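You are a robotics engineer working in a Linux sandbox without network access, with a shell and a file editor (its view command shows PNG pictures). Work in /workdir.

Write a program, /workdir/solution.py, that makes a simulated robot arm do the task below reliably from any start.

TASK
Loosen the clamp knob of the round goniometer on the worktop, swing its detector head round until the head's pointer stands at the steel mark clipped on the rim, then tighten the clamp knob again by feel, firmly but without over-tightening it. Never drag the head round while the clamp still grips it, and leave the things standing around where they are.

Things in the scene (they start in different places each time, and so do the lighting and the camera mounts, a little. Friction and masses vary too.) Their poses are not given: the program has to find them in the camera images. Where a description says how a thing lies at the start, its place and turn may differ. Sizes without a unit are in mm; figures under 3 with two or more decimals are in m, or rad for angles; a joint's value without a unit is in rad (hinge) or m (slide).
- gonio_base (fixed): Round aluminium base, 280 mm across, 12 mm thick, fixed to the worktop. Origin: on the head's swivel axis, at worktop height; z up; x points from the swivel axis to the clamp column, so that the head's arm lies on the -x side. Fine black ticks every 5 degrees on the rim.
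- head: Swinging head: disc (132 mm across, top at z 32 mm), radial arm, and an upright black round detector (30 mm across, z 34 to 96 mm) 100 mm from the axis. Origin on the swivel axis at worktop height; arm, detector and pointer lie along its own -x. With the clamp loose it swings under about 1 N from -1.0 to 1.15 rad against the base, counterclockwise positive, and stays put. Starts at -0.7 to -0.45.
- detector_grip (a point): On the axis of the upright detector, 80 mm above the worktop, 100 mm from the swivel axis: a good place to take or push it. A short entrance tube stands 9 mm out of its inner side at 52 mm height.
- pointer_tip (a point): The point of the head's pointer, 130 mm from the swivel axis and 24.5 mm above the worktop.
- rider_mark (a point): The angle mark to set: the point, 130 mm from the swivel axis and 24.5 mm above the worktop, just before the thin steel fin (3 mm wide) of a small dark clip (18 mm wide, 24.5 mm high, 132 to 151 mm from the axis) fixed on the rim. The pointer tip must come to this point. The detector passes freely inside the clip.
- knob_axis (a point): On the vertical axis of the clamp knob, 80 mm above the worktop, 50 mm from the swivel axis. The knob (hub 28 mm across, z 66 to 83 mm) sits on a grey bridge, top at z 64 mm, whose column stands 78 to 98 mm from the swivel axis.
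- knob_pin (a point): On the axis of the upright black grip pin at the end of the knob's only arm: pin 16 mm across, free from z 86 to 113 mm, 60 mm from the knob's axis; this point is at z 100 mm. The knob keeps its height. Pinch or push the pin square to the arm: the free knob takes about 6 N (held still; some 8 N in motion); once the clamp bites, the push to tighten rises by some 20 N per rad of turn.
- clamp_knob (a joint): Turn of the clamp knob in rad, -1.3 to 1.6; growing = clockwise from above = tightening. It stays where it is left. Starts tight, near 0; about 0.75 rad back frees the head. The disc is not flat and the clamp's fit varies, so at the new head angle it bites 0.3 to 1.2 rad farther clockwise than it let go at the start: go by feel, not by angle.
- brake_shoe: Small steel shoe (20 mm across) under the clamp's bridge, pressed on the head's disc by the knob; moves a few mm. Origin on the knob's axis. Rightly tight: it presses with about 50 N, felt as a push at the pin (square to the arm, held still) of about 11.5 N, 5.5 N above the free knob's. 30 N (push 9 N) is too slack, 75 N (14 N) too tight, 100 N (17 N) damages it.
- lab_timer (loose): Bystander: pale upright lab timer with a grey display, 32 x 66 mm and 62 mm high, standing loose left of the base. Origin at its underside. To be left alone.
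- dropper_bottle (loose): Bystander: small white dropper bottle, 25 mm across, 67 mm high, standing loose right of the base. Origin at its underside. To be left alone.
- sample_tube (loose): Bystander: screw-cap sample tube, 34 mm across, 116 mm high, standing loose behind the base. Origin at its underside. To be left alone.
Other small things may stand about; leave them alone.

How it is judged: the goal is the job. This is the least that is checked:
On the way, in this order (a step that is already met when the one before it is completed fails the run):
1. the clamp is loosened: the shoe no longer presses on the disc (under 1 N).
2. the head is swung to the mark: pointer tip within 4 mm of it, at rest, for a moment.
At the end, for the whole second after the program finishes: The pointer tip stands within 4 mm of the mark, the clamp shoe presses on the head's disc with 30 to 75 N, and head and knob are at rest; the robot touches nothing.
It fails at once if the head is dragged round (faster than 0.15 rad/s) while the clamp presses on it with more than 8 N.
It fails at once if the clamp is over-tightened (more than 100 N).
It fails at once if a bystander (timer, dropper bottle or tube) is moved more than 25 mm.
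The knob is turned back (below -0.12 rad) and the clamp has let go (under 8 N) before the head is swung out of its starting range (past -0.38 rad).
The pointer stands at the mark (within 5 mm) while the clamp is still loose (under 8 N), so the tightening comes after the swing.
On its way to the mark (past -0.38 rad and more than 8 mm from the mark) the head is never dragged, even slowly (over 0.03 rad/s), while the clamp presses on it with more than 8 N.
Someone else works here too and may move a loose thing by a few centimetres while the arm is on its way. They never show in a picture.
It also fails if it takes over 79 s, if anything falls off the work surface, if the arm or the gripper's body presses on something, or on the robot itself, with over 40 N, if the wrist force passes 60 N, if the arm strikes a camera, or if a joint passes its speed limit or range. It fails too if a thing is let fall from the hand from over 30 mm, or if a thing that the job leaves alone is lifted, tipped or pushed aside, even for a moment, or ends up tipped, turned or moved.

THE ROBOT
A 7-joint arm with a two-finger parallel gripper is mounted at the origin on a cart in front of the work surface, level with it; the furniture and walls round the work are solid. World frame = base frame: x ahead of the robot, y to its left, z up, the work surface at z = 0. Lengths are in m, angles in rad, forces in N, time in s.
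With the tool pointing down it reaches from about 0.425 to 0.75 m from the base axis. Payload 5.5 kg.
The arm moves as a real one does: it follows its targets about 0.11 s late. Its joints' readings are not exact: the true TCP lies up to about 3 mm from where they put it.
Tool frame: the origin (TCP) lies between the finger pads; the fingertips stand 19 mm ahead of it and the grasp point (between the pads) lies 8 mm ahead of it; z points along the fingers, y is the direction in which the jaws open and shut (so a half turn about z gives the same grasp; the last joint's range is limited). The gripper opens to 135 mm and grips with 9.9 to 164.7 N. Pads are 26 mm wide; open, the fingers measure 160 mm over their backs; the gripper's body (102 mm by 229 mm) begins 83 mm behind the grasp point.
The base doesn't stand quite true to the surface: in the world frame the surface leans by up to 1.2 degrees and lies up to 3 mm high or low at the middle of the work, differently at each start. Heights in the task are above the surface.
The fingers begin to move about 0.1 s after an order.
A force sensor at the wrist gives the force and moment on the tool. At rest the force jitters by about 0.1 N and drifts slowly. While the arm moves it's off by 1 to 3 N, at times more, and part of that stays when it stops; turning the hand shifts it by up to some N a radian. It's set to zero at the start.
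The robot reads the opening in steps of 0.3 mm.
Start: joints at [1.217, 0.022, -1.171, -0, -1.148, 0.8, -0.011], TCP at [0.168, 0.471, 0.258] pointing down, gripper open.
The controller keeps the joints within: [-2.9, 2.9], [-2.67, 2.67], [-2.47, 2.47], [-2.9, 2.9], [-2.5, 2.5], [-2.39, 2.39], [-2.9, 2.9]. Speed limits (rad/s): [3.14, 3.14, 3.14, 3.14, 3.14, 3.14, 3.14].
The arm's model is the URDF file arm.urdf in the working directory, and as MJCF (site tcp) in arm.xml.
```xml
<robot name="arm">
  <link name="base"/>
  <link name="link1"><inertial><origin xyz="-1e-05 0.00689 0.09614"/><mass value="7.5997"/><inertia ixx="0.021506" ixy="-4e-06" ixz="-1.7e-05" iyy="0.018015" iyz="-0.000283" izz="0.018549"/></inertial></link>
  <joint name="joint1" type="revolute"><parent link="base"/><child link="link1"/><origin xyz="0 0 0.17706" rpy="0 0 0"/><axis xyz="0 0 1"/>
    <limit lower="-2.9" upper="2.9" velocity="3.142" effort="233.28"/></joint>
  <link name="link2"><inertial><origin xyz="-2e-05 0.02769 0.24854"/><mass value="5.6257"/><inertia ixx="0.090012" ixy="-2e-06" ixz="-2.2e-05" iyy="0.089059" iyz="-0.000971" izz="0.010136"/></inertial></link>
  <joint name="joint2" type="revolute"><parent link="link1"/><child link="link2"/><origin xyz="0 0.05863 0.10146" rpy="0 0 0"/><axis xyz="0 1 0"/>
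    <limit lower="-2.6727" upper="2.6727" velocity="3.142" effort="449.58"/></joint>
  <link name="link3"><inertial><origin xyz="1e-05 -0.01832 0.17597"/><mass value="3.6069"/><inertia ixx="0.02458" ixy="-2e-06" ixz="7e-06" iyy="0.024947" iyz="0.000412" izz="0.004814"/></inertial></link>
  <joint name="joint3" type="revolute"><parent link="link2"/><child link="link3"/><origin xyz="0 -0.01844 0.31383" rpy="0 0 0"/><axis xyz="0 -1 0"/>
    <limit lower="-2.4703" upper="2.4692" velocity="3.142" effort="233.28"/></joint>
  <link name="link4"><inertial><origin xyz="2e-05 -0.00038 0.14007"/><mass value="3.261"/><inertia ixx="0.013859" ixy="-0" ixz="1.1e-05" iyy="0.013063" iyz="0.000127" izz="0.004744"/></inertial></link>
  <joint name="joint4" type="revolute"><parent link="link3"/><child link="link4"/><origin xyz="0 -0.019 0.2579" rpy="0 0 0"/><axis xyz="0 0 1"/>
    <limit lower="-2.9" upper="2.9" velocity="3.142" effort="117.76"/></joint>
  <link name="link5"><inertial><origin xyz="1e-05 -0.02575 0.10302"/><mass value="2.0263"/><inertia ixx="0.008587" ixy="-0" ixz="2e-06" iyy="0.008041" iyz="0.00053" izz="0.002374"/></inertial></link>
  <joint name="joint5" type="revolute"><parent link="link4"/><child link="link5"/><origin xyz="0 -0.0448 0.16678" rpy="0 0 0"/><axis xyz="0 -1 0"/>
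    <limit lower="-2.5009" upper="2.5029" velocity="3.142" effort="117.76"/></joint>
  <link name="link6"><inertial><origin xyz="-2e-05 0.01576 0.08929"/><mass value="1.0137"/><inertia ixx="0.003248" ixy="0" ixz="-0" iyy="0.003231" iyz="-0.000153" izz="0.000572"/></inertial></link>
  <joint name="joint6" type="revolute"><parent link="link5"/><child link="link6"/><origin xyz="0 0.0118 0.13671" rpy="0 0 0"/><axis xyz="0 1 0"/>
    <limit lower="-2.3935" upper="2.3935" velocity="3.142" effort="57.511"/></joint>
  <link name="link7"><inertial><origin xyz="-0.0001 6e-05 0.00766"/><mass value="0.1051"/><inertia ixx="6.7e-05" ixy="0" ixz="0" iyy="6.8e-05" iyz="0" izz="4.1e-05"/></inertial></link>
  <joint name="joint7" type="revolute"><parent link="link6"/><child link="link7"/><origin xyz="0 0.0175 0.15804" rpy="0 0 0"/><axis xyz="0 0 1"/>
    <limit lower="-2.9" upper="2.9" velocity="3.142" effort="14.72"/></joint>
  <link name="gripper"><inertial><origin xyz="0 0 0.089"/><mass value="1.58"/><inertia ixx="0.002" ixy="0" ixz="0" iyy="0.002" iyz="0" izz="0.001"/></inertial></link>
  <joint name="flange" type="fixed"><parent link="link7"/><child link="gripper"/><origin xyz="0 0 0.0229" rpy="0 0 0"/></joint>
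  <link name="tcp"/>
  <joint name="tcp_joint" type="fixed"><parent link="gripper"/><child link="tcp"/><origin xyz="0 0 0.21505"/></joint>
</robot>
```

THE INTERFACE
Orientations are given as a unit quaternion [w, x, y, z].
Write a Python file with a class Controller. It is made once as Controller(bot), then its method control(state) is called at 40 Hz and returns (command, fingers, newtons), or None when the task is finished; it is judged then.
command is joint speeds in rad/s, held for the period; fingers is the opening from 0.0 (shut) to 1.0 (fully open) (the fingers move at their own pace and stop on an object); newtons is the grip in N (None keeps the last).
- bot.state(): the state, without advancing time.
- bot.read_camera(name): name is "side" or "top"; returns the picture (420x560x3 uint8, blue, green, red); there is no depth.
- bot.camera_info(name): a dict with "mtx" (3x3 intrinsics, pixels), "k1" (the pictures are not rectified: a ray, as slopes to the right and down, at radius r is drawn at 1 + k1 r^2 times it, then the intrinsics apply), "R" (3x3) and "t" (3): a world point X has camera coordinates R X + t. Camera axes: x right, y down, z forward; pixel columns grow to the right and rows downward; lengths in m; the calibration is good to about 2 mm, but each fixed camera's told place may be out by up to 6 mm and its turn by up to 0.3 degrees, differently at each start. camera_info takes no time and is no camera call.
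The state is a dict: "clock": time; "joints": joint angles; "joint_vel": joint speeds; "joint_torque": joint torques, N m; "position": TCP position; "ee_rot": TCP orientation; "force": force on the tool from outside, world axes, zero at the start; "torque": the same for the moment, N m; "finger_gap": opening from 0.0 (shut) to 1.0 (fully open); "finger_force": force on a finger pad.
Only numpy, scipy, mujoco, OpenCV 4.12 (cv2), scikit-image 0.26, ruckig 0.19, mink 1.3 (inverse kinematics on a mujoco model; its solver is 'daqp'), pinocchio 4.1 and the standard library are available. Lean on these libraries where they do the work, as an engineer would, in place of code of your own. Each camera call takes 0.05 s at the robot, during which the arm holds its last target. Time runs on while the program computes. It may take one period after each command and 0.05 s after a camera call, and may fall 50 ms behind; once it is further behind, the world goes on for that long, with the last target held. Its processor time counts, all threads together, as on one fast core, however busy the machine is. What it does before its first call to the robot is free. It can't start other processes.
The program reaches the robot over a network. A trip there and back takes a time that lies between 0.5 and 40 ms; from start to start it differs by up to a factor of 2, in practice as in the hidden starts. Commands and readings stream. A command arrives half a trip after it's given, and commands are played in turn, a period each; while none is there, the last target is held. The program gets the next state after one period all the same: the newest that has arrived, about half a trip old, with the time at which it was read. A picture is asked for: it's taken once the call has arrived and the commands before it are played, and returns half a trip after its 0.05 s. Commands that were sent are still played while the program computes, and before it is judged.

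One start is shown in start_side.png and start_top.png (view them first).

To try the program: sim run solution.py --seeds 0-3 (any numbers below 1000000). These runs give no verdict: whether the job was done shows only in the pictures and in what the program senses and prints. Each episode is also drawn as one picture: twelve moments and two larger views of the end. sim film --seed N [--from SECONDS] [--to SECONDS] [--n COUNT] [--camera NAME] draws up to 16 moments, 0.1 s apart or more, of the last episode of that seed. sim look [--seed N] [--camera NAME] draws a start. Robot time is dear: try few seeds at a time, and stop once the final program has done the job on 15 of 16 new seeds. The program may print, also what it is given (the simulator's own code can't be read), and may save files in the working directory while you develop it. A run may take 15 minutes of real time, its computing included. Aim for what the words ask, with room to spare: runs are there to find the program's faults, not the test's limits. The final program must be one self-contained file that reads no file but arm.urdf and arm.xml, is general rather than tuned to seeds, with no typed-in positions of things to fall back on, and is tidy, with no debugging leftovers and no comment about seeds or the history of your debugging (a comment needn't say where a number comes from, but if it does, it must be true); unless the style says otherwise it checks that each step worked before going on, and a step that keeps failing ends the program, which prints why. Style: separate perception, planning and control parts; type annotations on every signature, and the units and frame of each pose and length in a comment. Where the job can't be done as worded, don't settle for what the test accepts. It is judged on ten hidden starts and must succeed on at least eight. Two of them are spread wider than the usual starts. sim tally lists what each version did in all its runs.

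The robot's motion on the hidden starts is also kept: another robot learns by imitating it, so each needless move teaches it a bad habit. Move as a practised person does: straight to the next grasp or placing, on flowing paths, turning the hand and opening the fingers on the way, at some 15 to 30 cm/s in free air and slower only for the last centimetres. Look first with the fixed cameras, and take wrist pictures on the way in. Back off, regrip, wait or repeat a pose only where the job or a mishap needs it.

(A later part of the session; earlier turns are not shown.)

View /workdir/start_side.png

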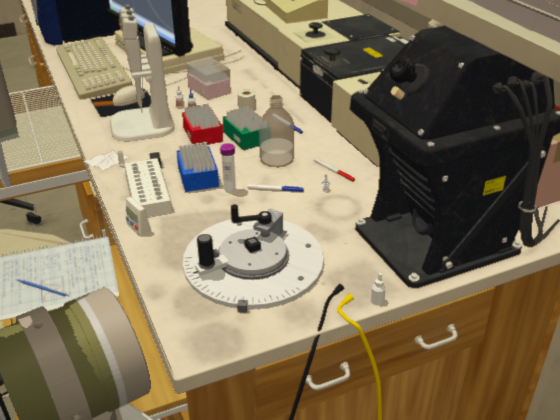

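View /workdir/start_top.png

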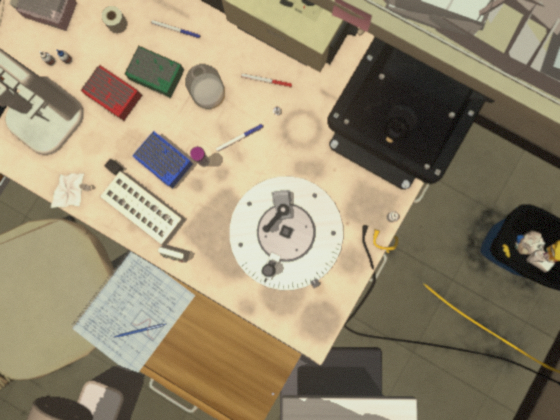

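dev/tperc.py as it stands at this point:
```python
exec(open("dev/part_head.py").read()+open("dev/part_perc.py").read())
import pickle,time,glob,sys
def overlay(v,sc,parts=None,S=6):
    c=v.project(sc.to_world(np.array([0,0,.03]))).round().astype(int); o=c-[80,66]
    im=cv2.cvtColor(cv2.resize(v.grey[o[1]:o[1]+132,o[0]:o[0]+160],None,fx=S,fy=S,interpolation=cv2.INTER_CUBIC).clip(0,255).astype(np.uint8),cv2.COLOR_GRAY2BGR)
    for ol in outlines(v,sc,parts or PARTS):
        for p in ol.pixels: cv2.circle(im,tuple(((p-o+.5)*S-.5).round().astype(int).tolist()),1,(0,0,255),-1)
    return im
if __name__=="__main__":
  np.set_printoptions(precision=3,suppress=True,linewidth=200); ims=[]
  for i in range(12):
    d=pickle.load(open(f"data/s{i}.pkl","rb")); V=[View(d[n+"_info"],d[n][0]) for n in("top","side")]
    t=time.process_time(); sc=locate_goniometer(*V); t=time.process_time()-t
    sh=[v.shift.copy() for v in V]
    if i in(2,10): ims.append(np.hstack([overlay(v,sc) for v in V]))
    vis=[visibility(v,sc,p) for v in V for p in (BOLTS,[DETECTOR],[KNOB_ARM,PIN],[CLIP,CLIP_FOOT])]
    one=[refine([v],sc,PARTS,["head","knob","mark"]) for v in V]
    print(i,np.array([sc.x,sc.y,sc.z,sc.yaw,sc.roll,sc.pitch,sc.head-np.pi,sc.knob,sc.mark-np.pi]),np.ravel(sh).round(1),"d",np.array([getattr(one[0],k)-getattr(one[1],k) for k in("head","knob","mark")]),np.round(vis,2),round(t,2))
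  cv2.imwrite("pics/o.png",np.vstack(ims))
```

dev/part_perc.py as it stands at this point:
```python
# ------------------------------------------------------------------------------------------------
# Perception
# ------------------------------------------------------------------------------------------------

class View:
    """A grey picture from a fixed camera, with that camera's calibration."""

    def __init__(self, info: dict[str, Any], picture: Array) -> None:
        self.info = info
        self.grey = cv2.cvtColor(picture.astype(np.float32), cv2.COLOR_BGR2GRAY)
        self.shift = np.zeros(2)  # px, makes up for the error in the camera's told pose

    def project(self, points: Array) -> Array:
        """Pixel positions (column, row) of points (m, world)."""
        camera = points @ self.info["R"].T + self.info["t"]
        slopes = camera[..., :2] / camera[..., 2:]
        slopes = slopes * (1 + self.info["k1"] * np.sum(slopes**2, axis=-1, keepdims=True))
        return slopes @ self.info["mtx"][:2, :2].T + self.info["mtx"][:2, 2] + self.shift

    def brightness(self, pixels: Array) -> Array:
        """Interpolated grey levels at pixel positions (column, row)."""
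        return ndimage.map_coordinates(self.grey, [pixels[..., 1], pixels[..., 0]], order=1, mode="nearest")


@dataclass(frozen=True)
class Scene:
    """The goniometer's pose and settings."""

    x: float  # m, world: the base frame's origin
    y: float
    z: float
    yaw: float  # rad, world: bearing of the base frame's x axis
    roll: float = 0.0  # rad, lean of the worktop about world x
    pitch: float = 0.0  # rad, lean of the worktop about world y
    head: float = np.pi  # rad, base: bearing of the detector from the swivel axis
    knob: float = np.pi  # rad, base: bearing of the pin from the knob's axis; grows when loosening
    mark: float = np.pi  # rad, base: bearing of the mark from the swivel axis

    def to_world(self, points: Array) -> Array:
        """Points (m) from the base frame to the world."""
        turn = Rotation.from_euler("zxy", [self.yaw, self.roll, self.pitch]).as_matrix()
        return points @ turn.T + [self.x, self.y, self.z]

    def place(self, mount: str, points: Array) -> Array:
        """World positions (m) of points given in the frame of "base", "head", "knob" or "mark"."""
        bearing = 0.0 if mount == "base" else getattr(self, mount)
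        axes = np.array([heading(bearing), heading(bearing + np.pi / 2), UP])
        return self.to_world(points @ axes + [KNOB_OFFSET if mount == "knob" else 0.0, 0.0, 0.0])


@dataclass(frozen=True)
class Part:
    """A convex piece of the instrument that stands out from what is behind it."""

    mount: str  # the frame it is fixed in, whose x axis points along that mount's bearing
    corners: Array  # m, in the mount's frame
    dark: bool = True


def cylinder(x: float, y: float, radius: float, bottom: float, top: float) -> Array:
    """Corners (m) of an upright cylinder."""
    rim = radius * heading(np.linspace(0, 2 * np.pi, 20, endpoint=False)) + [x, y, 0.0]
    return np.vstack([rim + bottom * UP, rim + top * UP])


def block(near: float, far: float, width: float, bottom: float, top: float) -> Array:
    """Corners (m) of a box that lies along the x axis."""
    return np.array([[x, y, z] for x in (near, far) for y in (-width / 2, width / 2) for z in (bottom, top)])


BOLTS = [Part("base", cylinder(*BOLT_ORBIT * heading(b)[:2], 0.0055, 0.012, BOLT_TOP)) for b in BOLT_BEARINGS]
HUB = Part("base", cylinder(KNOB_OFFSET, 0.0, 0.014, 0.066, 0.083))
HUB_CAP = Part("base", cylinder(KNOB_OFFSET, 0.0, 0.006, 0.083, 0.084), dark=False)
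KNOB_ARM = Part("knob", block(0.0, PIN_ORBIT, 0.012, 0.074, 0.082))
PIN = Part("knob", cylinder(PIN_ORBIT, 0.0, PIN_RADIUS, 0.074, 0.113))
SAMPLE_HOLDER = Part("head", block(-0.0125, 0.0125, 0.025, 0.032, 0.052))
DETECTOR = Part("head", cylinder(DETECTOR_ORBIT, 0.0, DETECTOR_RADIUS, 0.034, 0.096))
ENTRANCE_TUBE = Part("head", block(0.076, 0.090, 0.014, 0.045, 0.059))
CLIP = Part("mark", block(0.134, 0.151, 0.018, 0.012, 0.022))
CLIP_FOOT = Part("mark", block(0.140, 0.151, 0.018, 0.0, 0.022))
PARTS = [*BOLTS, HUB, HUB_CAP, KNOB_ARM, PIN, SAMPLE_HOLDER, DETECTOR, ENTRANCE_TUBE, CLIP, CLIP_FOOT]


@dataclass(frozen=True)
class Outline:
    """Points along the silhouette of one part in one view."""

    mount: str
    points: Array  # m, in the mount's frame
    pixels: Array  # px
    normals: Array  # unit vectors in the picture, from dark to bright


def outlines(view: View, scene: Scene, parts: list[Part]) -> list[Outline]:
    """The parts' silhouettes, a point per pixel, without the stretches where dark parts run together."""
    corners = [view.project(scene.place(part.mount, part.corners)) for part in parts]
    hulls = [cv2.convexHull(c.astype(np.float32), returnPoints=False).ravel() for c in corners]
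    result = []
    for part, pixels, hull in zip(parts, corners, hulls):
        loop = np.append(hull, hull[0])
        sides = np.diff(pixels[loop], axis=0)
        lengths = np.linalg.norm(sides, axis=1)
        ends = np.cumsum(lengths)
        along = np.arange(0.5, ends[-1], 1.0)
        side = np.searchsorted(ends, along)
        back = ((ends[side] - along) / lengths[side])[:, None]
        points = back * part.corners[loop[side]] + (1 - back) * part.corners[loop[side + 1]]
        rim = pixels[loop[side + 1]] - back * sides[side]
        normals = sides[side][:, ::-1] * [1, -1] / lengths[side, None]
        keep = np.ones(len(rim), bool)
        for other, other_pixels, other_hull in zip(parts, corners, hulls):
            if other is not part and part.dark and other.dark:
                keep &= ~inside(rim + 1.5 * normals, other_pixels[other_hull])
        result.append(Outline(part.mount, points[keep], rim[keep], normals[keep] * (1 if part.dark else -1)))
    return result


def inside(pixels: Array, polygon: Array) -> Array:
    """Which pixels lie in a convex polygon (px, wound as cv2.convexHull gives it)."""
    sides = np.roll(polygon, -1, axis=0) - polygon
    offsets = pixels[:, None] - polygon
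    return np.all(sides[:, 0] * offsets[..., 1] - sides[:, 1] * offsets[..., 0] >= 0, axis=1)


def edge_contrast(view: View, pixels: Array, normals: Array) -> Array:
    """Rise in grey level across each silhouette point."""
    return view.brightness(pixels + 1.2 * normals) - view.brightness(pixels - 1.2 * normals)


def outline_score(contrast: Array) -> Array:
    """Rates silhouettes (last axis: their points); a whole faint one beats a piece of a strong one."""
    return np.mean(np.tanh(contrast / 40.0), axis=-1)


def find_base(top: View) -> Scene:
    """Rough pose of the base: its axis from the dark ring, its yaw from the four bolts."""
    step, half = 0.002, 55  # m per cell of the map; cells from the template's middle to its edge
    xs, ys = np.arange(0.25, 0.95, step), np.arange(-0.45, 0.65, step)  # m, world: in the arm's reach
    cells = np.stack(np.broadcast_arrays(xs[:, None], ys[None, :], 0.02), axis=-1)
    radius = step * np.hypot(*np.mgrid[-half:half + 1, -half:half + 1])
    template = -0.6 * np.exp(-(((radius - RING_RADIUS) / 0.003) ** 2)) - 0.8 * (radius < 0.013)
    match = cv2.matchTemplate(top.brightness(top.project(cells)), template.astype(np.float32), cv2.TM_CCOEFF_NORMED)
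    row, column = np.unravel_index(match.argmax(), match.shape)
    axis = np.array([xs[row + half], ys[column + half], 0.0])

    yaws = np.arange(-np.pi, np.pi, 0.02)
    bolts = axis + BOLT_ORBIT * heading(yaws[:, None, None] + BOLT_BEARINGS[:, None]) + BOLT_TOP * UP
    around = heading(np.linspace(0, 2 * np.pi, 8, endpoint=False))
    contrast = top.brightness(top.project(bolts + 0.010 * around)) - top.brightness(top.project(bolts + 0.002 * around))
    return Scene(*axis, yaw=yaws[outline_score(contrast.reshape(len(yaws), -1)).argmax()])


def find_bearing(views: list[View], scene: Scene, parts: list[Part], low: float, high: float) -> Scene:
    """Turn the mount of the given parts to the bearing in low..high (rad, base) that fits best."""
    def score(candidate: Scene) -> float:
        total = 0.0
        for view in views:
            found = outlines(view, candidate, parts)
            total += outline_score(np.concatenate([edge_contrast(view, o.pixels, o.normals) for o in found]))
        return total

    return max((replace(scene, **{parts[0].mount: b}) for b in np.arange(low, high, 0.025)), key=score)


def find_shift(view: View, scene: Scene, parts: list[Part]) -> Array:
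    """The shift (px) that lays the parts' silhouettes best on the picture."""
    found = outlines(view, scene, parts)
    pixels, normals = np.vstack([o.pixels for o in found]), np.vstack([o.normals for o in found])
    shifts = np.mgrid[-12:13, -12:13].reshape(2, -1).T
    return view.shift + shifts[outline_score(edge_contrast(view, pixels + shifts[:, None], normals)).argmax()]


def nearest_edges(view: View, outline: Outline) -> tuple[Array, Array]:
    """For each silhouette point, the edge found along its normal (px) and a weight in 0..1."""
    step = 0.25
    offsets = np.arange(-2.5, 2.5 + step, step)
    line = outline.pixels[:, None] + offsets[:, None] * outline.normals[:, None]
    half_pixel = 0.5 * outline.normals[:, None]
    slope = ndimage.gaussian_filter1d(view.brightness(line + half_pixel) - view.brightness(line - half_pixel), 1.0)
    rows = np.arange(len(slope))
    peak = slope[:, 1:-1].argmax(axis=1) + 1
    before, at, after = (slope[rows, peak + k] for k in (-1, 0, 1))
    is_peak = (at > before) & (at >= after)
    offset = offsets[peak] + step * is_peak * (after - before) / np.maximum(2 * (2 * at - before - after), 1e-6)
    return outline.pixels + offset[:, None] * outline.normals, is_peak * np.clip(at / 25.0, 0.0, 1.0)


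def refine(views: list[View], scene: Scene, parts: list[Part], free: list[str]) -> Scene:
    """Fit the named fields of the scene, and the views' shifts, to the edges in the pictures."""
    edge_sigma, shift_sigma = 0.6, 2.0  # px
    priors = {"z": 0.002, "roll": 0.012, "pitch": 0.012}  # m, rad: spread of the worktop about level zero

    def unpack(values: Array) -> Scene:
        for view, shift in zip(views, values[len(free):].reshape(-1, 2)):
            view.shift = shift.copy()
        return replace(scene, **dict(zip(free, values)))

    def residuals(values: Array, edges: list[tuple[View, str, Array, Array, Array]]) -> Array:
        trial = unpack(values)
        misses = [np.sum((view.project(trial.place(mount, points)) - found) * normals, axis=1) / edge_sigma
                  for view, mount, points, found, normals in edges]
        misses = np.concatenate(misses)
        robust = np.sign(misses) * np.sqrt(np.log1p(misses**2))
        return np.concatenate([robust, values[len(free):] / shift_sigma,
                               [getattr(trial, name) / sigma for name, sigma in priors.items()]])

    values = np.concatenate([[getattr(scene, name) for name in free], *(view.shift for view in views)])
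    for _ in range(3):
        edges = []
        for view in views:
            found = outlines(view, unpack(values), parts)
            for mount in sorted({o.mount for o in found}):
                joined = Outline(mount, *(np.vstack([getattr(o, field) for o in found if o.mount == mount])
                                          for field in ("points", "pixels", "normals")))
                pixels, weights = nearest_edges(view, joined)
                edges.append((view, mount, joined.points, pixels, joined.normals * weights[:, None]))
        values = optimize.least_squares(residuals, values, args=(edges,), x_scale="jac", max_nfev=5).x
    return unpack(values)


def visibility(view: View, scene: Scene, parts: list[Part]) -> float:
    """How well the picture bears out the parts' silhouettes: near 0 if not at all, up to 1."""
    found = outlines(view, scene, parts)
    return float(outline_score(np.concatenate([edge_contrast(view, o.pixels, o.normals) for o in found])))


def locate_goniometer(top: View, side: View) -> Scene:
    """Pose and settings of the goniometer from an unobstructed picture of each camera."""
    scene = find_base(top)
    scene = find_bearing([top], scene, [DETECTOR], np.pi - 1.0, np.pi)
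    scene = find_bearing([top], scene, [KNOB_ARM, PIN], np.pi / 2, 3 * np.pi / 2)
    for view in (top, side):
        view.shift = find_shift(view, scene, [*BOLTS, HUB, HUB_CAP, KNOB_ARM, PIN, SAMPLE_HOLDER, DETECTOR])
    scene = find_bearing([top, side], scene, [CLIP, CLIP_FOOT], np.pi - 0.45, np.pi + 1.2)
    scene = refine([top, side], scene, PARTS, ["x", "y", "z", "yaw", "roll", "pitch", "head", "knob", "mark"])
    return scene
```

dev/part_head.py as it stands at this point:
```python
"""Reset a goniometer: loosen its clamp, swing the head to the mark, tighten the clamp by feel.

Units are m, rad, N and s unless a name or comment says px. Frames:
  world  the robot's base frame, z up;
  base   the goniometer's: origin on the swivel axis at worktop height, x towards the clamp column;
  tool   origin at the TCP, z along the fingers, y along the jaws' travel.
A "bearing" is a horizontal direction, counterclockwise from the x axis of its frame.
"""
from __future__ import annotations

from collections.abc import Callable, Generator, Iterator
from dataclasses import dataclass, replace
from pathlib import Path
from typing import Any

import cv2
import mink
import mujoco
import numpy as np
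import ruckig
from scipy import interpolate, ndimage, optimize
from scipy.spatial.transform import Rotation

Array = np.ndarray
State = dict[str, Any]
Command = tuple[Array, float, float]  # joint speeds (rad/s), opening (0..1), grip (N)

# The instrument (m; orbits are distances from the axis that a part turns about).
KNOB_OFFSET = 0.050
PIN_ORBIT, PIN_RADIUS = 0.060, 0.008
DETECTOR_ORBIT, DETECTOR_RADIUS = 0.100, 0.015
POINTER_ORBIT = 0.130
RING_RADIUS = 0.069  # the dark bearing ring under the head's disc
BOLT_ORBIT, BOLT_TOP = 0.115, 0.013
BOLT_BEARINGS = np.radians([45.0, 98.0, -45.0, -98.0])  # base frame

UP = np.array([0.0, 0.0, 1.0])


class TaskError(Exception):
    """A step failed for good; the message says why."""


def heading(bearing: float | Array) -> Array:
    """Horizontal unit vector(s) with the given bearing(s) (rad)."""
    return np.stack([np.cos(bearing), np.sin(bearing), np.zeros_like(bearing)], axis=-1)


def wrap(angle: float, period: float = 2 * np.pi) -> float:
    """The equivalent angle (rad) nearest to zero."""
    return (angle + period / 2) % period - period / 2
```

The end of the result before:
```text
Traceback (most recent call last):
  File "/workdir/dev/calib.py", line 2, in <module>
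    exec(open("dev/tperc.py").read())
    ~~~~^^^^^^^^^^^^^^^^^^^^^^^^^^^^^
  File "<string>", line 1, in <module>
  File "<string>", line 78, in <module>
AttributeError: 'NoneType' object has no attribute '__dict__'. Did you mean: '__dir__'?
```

```bash
cd /workdir; sed -i '1d' dev/calib.py; sed -i '1s|.*|exec(open("dev/tperc.py").read().split("if __name__")[0])|' dev/calib.py; python3 dev/calib.py
```

```text
0.2322693192029041
0.21104725506414304
0.20489526891999124
0.2030457996169258
0.2025051444516415
0.2021007087493953
0.2018863941080464
0.20192255755997002
{'br': 115.38, 'b1': 78.5, 'b2': 170.88, 'bt': 15.0, 'brad': 5.45, 'capz': 83.38, 'capr': 4.82, 'aw': 11.35, 'a0': 76.13, 'a1': 83.34, 'p0': 77.9, 'p1': 113.13, 'hub0': 67.62, 'cs': 25.44, 'c1': 50.87, 'd0': 33.23, 'd1': 96.61, 'e0': 48.34, 'e1': 58.1, 'ew': 17.37, 'ci': 132.36, 'ct': 17.3, 'cf': 140.3, 'co': 150.73, 'bias0': -0.22, 'bias1': -0.61}
[-0.2849  0.016  -0.0017  2.661   2.2989  3.1414]
[0.1702 0.0029 0.0135 2.5403 2.2484 3.6825]
[-0.268   0.0176 -0.01    2.5608  2.2443  3.288 ]
[ 0.0662  0.0052 -0.0184  2.5705  2.2763  3.6611]
[-0.2066 -0.0012  0.0081  2.5635  2.2341  3.6189]
[ 0.1358  0.0179 -0.0058  2.6244  2.2631  3.2885]
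[0.048  0.008  0.0099 2.5454 2.2831 4.0353]
[-0.2157  0.0173 -0.009   2.5205  2.2804  3.4198]
[ 0.1888 -0.004   0.0046  2.5039  2.3035  3.3991]
[ 0.2496 -0.0027  0.0086  2.4575  2.2235  3.2062]
[-0.3241  0.009   0.0153  2.6102  2.2462  3.4797]
[-0.4507 -0.0066 -0.0094  2.6276  2.289   3.6534]
```

```bash
cd /workdir; python3 - <<'E'
import re
p=open("dev/part_perc.py").read()
p=p.replace("cylinder(KNOB_OFFSET, 0.0, 0.006, 0.083, 0.084)","cylinder(KNOB_OFFSET, 0.0, 0.0053, 0.083, 0.0835)")
p=p.replace("0.014, 0.066, 0.083","0.014, 0.067, 0.083")
p=p.replace("PIN_ORBIT, 0.012, 0.074, 0.082","PIN_ORBIT, 0.0115, 0.076, 0.0835").replace("PIN_RADIUS, 0.074,","PIN_RADIUS, 0.078,")
p=p.replace("0.025, 0.032, 0.052","0.025, 0.032, 0.051").replace("0.090, 0.014, 0.045, 0.059","0.090, 0.017, 0.048, 0.058")
p=p.replace("block(0.134, 0.151, 0.018, 0.012, 0.022)","block(0.132, 0.151, 0.018, 0.012, 0.0173)").replace("0.018, 0.0, 0.022","0.018, 0.0, 0.0173")
p=p.replace("""    step = 0.25
""","""    step = 0.25
    bleed = 0.25  # px by which bright seems to spread into dark
""").replace("offset = offsets[peak] + step","offset = offsets[peak] + bleed + step")
open("dev/part_perc.py","w").write(p)
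h=open("dev/part_head.py").read().replace("0.115, 0.013","0.115, 0.015"); open("dev/part_head.py","w").write(h)
E
OMP_NUM_THREADS=1 python3 dev/tperc.py
```

```text
0 [ 0.593  0.163 -0.    -0.285  0.013  0.002 -0.477  2.309  0.002] [ 1.2 -0.2 -1.5  2.8] d [ 0.     0.008 -0.001] [0.99 0.93 0.74 0.91 0.85 0.96 0.79 0.95] 0.27
1 [ 0.572  0.201 -0.001  0.171  0.     0.017 -0.6    2.253  0.539] [-2.6  2.9  1.9  1.7] d [-0.003  0.007 -0.003] [0.98 0.92 0.74 0.93 0.76 0.97 0.82 0.9 ] 0.25
2 [ 0.578  0.133  0.    -0.269  0.014 -0.006 -0.577  2.252  0.148] [ 1.4  1.1 -2.1  0.2] d [ 0.001 -0.002 -0.006] [0.99 0.88 0.76 0.75 0.8  0.96 0.78 0.9 ] 0.25
3 [ 0.565  0.186 -0.003  0.066  0.001 -0.015 -0.568  2.282  0.519] [2.3 0.6 1.1 1.5] d [0.001 0.012 0.005] [0.99 0.93 0.76 0.95 0.76 0.96 0.81 0.92] 0.26
4 [ 0.555  0.162 -0.    -0.206 -0.004  0.013 -0.577  2.241  0.477] [-1.6  2.6 -1.4  0.4] d [-0.003  0.004 -0.005] [0.98 0.97 0.76 0.94 0.79 0.92 0.8  0.9 ] 0.25
5 [ 0.608  0.221 -0.002  0.136  0.014 -0.002 -0.513  2.272  0.149] [ 0.6  1.3 -1.5 -1. ] d [ 0.001  0.004 -0.001] [0.99 0.9  0.73 0.95 0.82 0.97 0.82 0.95] 0.25
6 [ 0.58   0.119  0.002  0.048  0.003  0.015 -0.592  2.292  0.892] [ 3.   0.8  1.5 -1.3] d [0.005 0.002 0.007] [0.97 0.87 0.73 0.89 0.65 0.98 0.82 0.95] 0.26
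7 [ 0.572  0.204 -0.    -0.215  0.014 -0.005 -0.619  2.286  0.278] [ 1.9 -1.2 -0.8 -0.1] d [-0.001  0.007  0.005] [0.99 0.95 0.75 0.93 0.93 0.96 0.82 0.94] 0.26
8 [ 0.552  0.204  0.001  0.188 -0.008  0.009 -0.633  2.311  0.259] [-1.4  1.   0.8  1.8] d [-0.001  0.001 -0.007] [0.99 0.93 0.74 0.93 0.65 0.91 0.77 0.9 ] 0.25
9 [ 0.572  0.157 -0.001  0.25  -0.005  0.012 -0.682  2.228  0.065] [ 0.5 -1.4 -3.9  2.9] d [-0.005 -0.008 -0.004] [0.99 0.87 0.73 0.93 0.81 0.92 0.82 0.89] 0.25
10 [ 0.546  0.092  0.    -0.323  0.007  0.019 -0.528  2.253  0.339] [ 0.7  0.1 -1.9 -0.8] d [-0.008 -0.002  0.   ] [0.98 0.87 0.73 0.9  0.8  0.87 0.74 0.79] 0.26
11 [ 0.596  0.129 -0.002 -0.45  -0.008 -0.006 -0.513  2.293  0.509] [ 1.7  4.  -0.1 -1.6] d [-0. -0. -0.] [0.99 0.95 0.74 0.8  0.77 0.91 0.76 0.77] 0.25
```

```bash
cd /workdir; cat > dev/part_plan.py <<'E'
# ------------------------------------------------------------------------------------------------
# Planning
# ------------------------------------------------------------------------------------------------

PERIOD = 0.025  # s between commands
PIN_TCP_HEIGHT = 0.113  # m, base: puts the fingertips between the knob's arm and the pin's top
DETECTOR_TCP_HEIGHT = 0.094  # m, base: takes the detector near its top, so that the camera sees the rest
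LOOSEN, TIGHTEN = 1, -1  # senses of the knob's turn, counterclockwise positive


@dataclass(frozen=True)
class Hand:
    """A pose of the downward-pointing hand."""

    position: Array  # m, world: the TCP
    jaw: float  # rad, world: bearing of the tool's y axis, not wrapped
    gap: float  # m between the pads


def jaw_near(bearing: float, reference: float) -> float:
    """Of the jaw bearings (rad, world) square to a lever at `bearing`, the one nearest the reference."""
    return reference + wrap(bearing + np.pi / 2 - reference, np.pi)


def pushing_pin(scene: Scene, bearing: float, sense: int, gap: float, reference: float) -> Hand:
    """The hand with its trailing pad square against a pin at `bearing` (rad, base), to turn it in `sense`."""
    tcp = np.array([PIN_ORBIT, sense * (gap / 2 - PIN_RADIUS), PIN_TCP_HEIGHT])
    return Hand(replace(scene, knob=bearing).place("knob", tcp), jaw_near(scene.yaw + bearing, reference), gap)


def holding_detector(scene: Scene, bearing: float, gap: float, reference: float) -> Hand:
    """The hand centred on a detector at `bearing` (rad, base), with the jaws along its path."""
    tcp = np.array([DETECTOR_ORBIT, 0.0, DETECTOR_TCP_HEIGHT])
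    return Hand(replace(scene, head=bearing).place("head", tcp), jaw_near(scene.yaw + bearing, reference), gap)


class Glide:
    """A jerk-limited motion of one coordinate, whose goal and top speed may change on the way."""

    def __init__(self, start: float, goal: float, speed: float, acceleration: float) -> None:
        self.generator, self.output = ruckig.Ruckig(1, PERIOD), ruckig.OutputParameter(1)
        self.input = ruckig.InputParameter(1)
        self.input.current_position = [start]
        self.input.max_acceleration, self.input.max_jerk = [acceleration], [6 * acceleration]
        self.aim(goal, speed)

    def aim(self, goal: float, speed: float) -> None:
        self.input.target_position, self.input.max_velocity = [goal], [speed]

    def __iter__(self) -> Iterator[float]:
        result = ruckig.Result.Working
        while result == ruckig.Result.Working:
            result = self.generator.update(self.input, self.output)
            self.output.pass_to_input(self.input)
            yield self.output.new_position[0]


def transfer(start: Hand, via: list[Array], goal: Hand, speed: float = 0.28) -> Iterator[Hand]:
    """A flowing move guided by the points `via` (m, world); the hand turns on the way.

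    `speed` (m/s) is the top speed; the last centimetres are taken more slowly.
    """
    points = np.array([start.position, *via, goal.position])
    degree = min(3, len(points) - 1)
    knots = np.r_[np.zeros(degree), np.linspace(0, 1, len(points) - degree + 1), np.ones(degree)]
    curve = interpolate.BSpline(knots, points, degree)(np.linspace(0, 1, 300))
    distances = np.r_[0.0, np.cumsum(np.linalg.norm(np.diff(curve, axis=0), axis=1))]
    path, length = interpolate.CubicSpline(distances, curve), distances[-1]
    glide = Glide(0.0, length, speed, 0.7)
    for distance in glide:
        if length - distance < 0.05:
            glide.aim(length, 0.10)
        share = np.clip((distance - 0.01) / (length - 0.03), 0.0, 1.0)
        yield Hand(path(distance), start.jaw + share**2 * (3 - 2 * share) * (goal.jaw - start.jaw), goal.gap)


def hop(start: Hand, goal: Hand) -> Iterator[Hand]:
    """Up off one handle of the instrument, over the pin's top and down onto the other."""
    height = max(start.position[2], goal.position[2]) + 0.042
    over_start, over_goal = (np.r_[hand.position[:2], height] for hand in (start, goal))
    via = [(start.position + 2 * over_start) / 3, over_start, over_goal, (goal.position + 2 * over_goal) / 3]
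    return transfer(start, via, goal, 0.18)


E
cat > dev/part_arm.py <<'E'
# ------------------------------------------------------------------------------------------------
# Control
# ------------------------------------------------------------------------------------------------

FULL_GAP = 0.135  # m


class Arm:
    """Turns a stream of hand poses into joint speeds."""

    def __init__(self) -> None:
        model = mujoco.MjModel.from_xml_path(str(Path(__file__).with_name("arm.xml")))
        self.configuration = mink.Configuration(model)
        self.tcp_task = mink.FrameTask("tcp", "site", position_cost=1.0, orientation_cost=0.3)
        self.posture_task = mink.PostureTask(model, cost=1e-3, gain=0.05)
        self.limits = [mink.ConfigurationLimit(model, min_distance_from_limits=0.03),
                       mink.VelocityLimit(model, {f"joint{i}": 2.4 for i in range(1, 8)})]

    def start_at(self, joints: Array) -> Hand:
        """Take the joints (rad) as the present target and the preferred posture; return the hand's pose."""
        self.configuration.update(joints)
        self.posture_task.set_target(joints)
        pose = self.configuration.get_transform_frame_to_world("tcp", "site")
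        jaw_axis = pose.rotation().as_matrix()[:, 1]
        return Hand(pose.translation(), float(np.arctan2(jaw_axis[1], jaw_axis[0])), FULL_GAP)

    def speeds_to(self, hand: Hand) -> Array:
        """Joint speeds (rad/s) that bring the arm's target to the pose in one period."""
        axes = np.column_stack([heading(hand.jaw + np.pi / 2), heading(hand.jaw), -UP])
        self.tcp_task.set_target(mink.SE3.from_rotation_and_translation(mink.SO3.from_matrix(axes), hand.position))
        speeds = mink.solve_ik(self.configuration, [self.tcp_task, self.posture_task], PERIOD, "daqp",
                               damping=1e-8, limits=self.limits)
        self.configuration.integrate_inplace(speeds, PERIOD)
        return speeds


E
cat > dev/part_x.py <<'E'
import pickle
class Controller:
    def __init__(s,bot):
        s.bot=bot; s.arm=Arm(); s.log=[]; s.pics=[]; s.tag=""; s.grip=60.; s.job=s.run()
    def look(s,n):
        p=s.bot.read_camera(n); s.pics.append((n,s.tag,p,s.bot.camera_info(n))); return View(s.bot.camera_info(n),p)
    def control(s,st):
        s.st=st; h=next(s.job,None)
        if h is None:
            pickle.dump(dict(log=s.log,pics=s.pics,scene=vars(s.scene)),open(f"/workdir/data/r{int(abs(s.pics[0][3]['t'][0])*1e6)}.pkl","wb")); return None
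        s.hand=h; s.log.append(dict(st,tag=s.tag,cmd=h.position,jaw=h.jaw,q=s.arm.configuration.q))
        return s.arm.speeds_to(h),h.gap/FULL_GAP,s.grip
    def hold(s,t,**k):
        for _ in range(round(t/PERIOD)): yield replace(s.hand,**k)
    def run(s):
        s.hand=s.arm.start_at(s.st["joints"])
        sc=s.scene=locate_goniometer(s.look("top"),s.look("side")); print(sc)
        g=.044; b=sc.knob-.23; goal=pushing_pin(sc,b,1,g,sc.yaw+b-np.pi/2); s.tag="approach"
        yield from transfer(s.hand,[goal.position+.12*UP,goal.position+.06*UP],goal)
        s.tag="h0"; yield from s.hold(.4); s.look("side"); s.look("top"); s.tag="loosen"
        for b in Glide(b,sc.knob+.9,.7,2): yield pushing_pin(sc,b,1,g,s.hand.jaw)
        s.tag="h1"; yield from s.hold(.6); s.tag="open"; yield from s.hold(.5,gap=.06)
        s.tag="hop"; yield from hop(s.hand,holding_detector(sc,sc.head,.06,s.hand.jaw))
        s.tag="h2"; yield from s.hold(.3); s.grip=10.; s.tag="close"; yield from s.hold(.8,gap=.02)
        s.tag="swing"
        for a in Glide(sc.head,sc.mark,.8,2): yield holding_detector(sc,a,.02,s.hand.jaw)
        s.tag="h3"; yield from s.hold(.4); s.look("side"); s.look("top"); s.tag="open2"; yield from s.hold(.5,gap=.05)
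        g=.032; b+=.13; s.tag="hop2"; s.grip=60.
        yield from hop(s.hand,pushing_pin(sc,b,-1,g,sc.yaw+b-np.pi/2))
        s.tag="h4"; yield from s.hold(.4); s.look("side"); s.look("top"); s.tag="tighten"
        f0=s.st["force"]; gl=Glide(b,sc.knob-1.55,.35,2); fs=[]; stop=False
        for b in gl:
            fs.append((s.st["force"]-f0)@heading(sc.yaw+b+np.pi/2))
            if not stop and len(fs)>40 and np.mean(fs[-3:])>np.median(fs[25:60])+4.5: stop=True; gl.aim(b-.04,.35)
            yield pushing_pin(sc,b,-1,g,s.hand.jaw)
        s.tag="h5"; yield from s.hold(1.); s.look("side"); s.look("top"); s.tag="open3"; yield from s.hold(.8,gap=.045)
        s.tag="up"; yield from transfer(s.hand,[],replace(s.hand,position=s.hand.position+.07*UP))
        yield from s.hold(.2); s.look("side")
E
cat dev/part_{head,perc,plan,arm,x}.py > explore.py; sim run explore.py --seeds 0-0 --film; ls data pics
```

```text
seed 0: ran (19.63 s, 0.28 s of it while the program computed)
  peaks (forces smoothed over 0.04 s; joint_speed as a share of its limit): {'wrist_N': 20.42, 'joint_speed': 0.47}
  printed:
    Scene(x=np.float64(0.5932905743965262), y=np.float64(0.16261371784194795), z=np.float64(-0.00018714074995892173), yaw=np.float64(-0.28550499425212106), roll=np.float64(0.013134540901984638), pitch=np.float64(0.0015388809266577805), head=np.float64(2.6642950352334025), knob=np.float64(2.30954768820761), mark=np.float64(3.1429597959333475))
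seed 0 drawn, picture: /workdir/pics/film_15_0.png
1 run
data:
r164432.pkl
s0.pkl
s1.pkl
s10.pkl
s11.pkl
s2.pkl
s3.pkl
s4.pkl
s5.pkl
s6.pkl
s7.pkl
s8.pkl
s9.pkl

pics:
film_15_0.png
h.png
look_1.png
m_side.png
m_top.png
o.png
strip.png
z_side.png
z_top.png
```

```bash
cd /workdir; python3 -c "import matplotlib; print(matplotlib.__version__)"; cat > dev/plot.py <<'E'
import pickle,sys,cv2,numpy as np
from scipy.spatial.transform import Rotation
def chart(x,ys,names,W=1800,H=300,marks=()):
    im=np.full((H,W,3),255,np.uint8); lo=min(np.min(y) for y in ys); hi=max(np.max(y) for y in ys)+1e-9
    X=lambda v:50+(v-np.min(x))/(np.ptp(x))*(W-60); Y=lambda v:H-15-(v-lo)/(hi-lo)*(H-30)
    st=10**np.floor(np.log10((hi-lo)/4)); st*=2 if (hi-lo)/st>16 else 1
    for v in np.arange(np.ceil(lo/st)*st,hi,st): cv2.line(im,(50,int(Y(v))),(W,int(Y(v))),(225,)*3); cv2.putText(im,f"{v:.3g}",(0,int(Y(v))+4),0,.38,(0,0,0))
    for v,t in marks: cv2.line(im,(int(X(v)),0),(int(X(v)),H),(170,)*3); cv2.putText(im,t,(int(X(v)),H-3),0,.38,(0,0,0))
    for i,(y,c) in enumerate(zip(ys,[(0,0,220),(0,150,0),(220,0,0),(0,0,0),(200,0,200)])):
        cv2.polylines(im,[np.c_[X(x),Y(y)].astype(np.int32)],False,c,1,cv2.LINE_AA); cv2.putText(im,names[i],(60+i*120,14),0,.5,c)
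    return im
if __name__=="__main__":
    d=pickle.load(open(sys.argv[1],"rb")); L=d["log"]; A=lambda k:np.array([l[k] for l in L])
    t=A("clock"); tag=A("tag"); m=[(t[i],f"{tag[i]} {t[i]:.1f}") for i in range(len(t)) if i==0 or tag[i]!=tag[i-1]]
    R=Rotation.from_quat(A("ee_rot"),scalar_first=True); F=R.inv().apply(A("force")); T=R.inv().apply(A("torque"))
    e=R.inv().apply(A("position")-A("cmd"))*1e3
    cv2.imwrite("pics/plot.png",np.vstack([chart(t,F.T,"xyz",H=520,marks=m),chart(t,[T[:,2]],["tz"],marks=m),chart(t,e.T.clip(-4,4),"xyz",marks=m),chart(t,[A("finger_gap")*135,A("finger_force")],["gap","ff"],H=220,marks=m)]))
    ims=[cv2.resize(p[130:330,160:400],None,fx=2.5,fy=2.5,interpolation=cv2.INTER_CUBIC) for n,_,p,_ in d["pics"][1:] if n=="side"]
    ims+=[ims[0]*0]*(-len(ims)%3); cv2.imwrite("pics/views.png",np.vstack([np.hstack(ims[i:i+3]) for i in range(0,len(ims),3)]))
E
python3 dev/plot.py data/r164432.pkl
```

View /workdir/pics/film_15_0.png

View /workdir/pics/plot.png

View /workdir/pics/views.png

```text
Traceback (most recent call last):
  File "<string>", line 1, in <module>
    import matplotlib; print(matplotlib.__version__)
    ^^^^^^^^^^^^^^^^^
ModuleNotFoundError: No module named 'matplotlib'
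```

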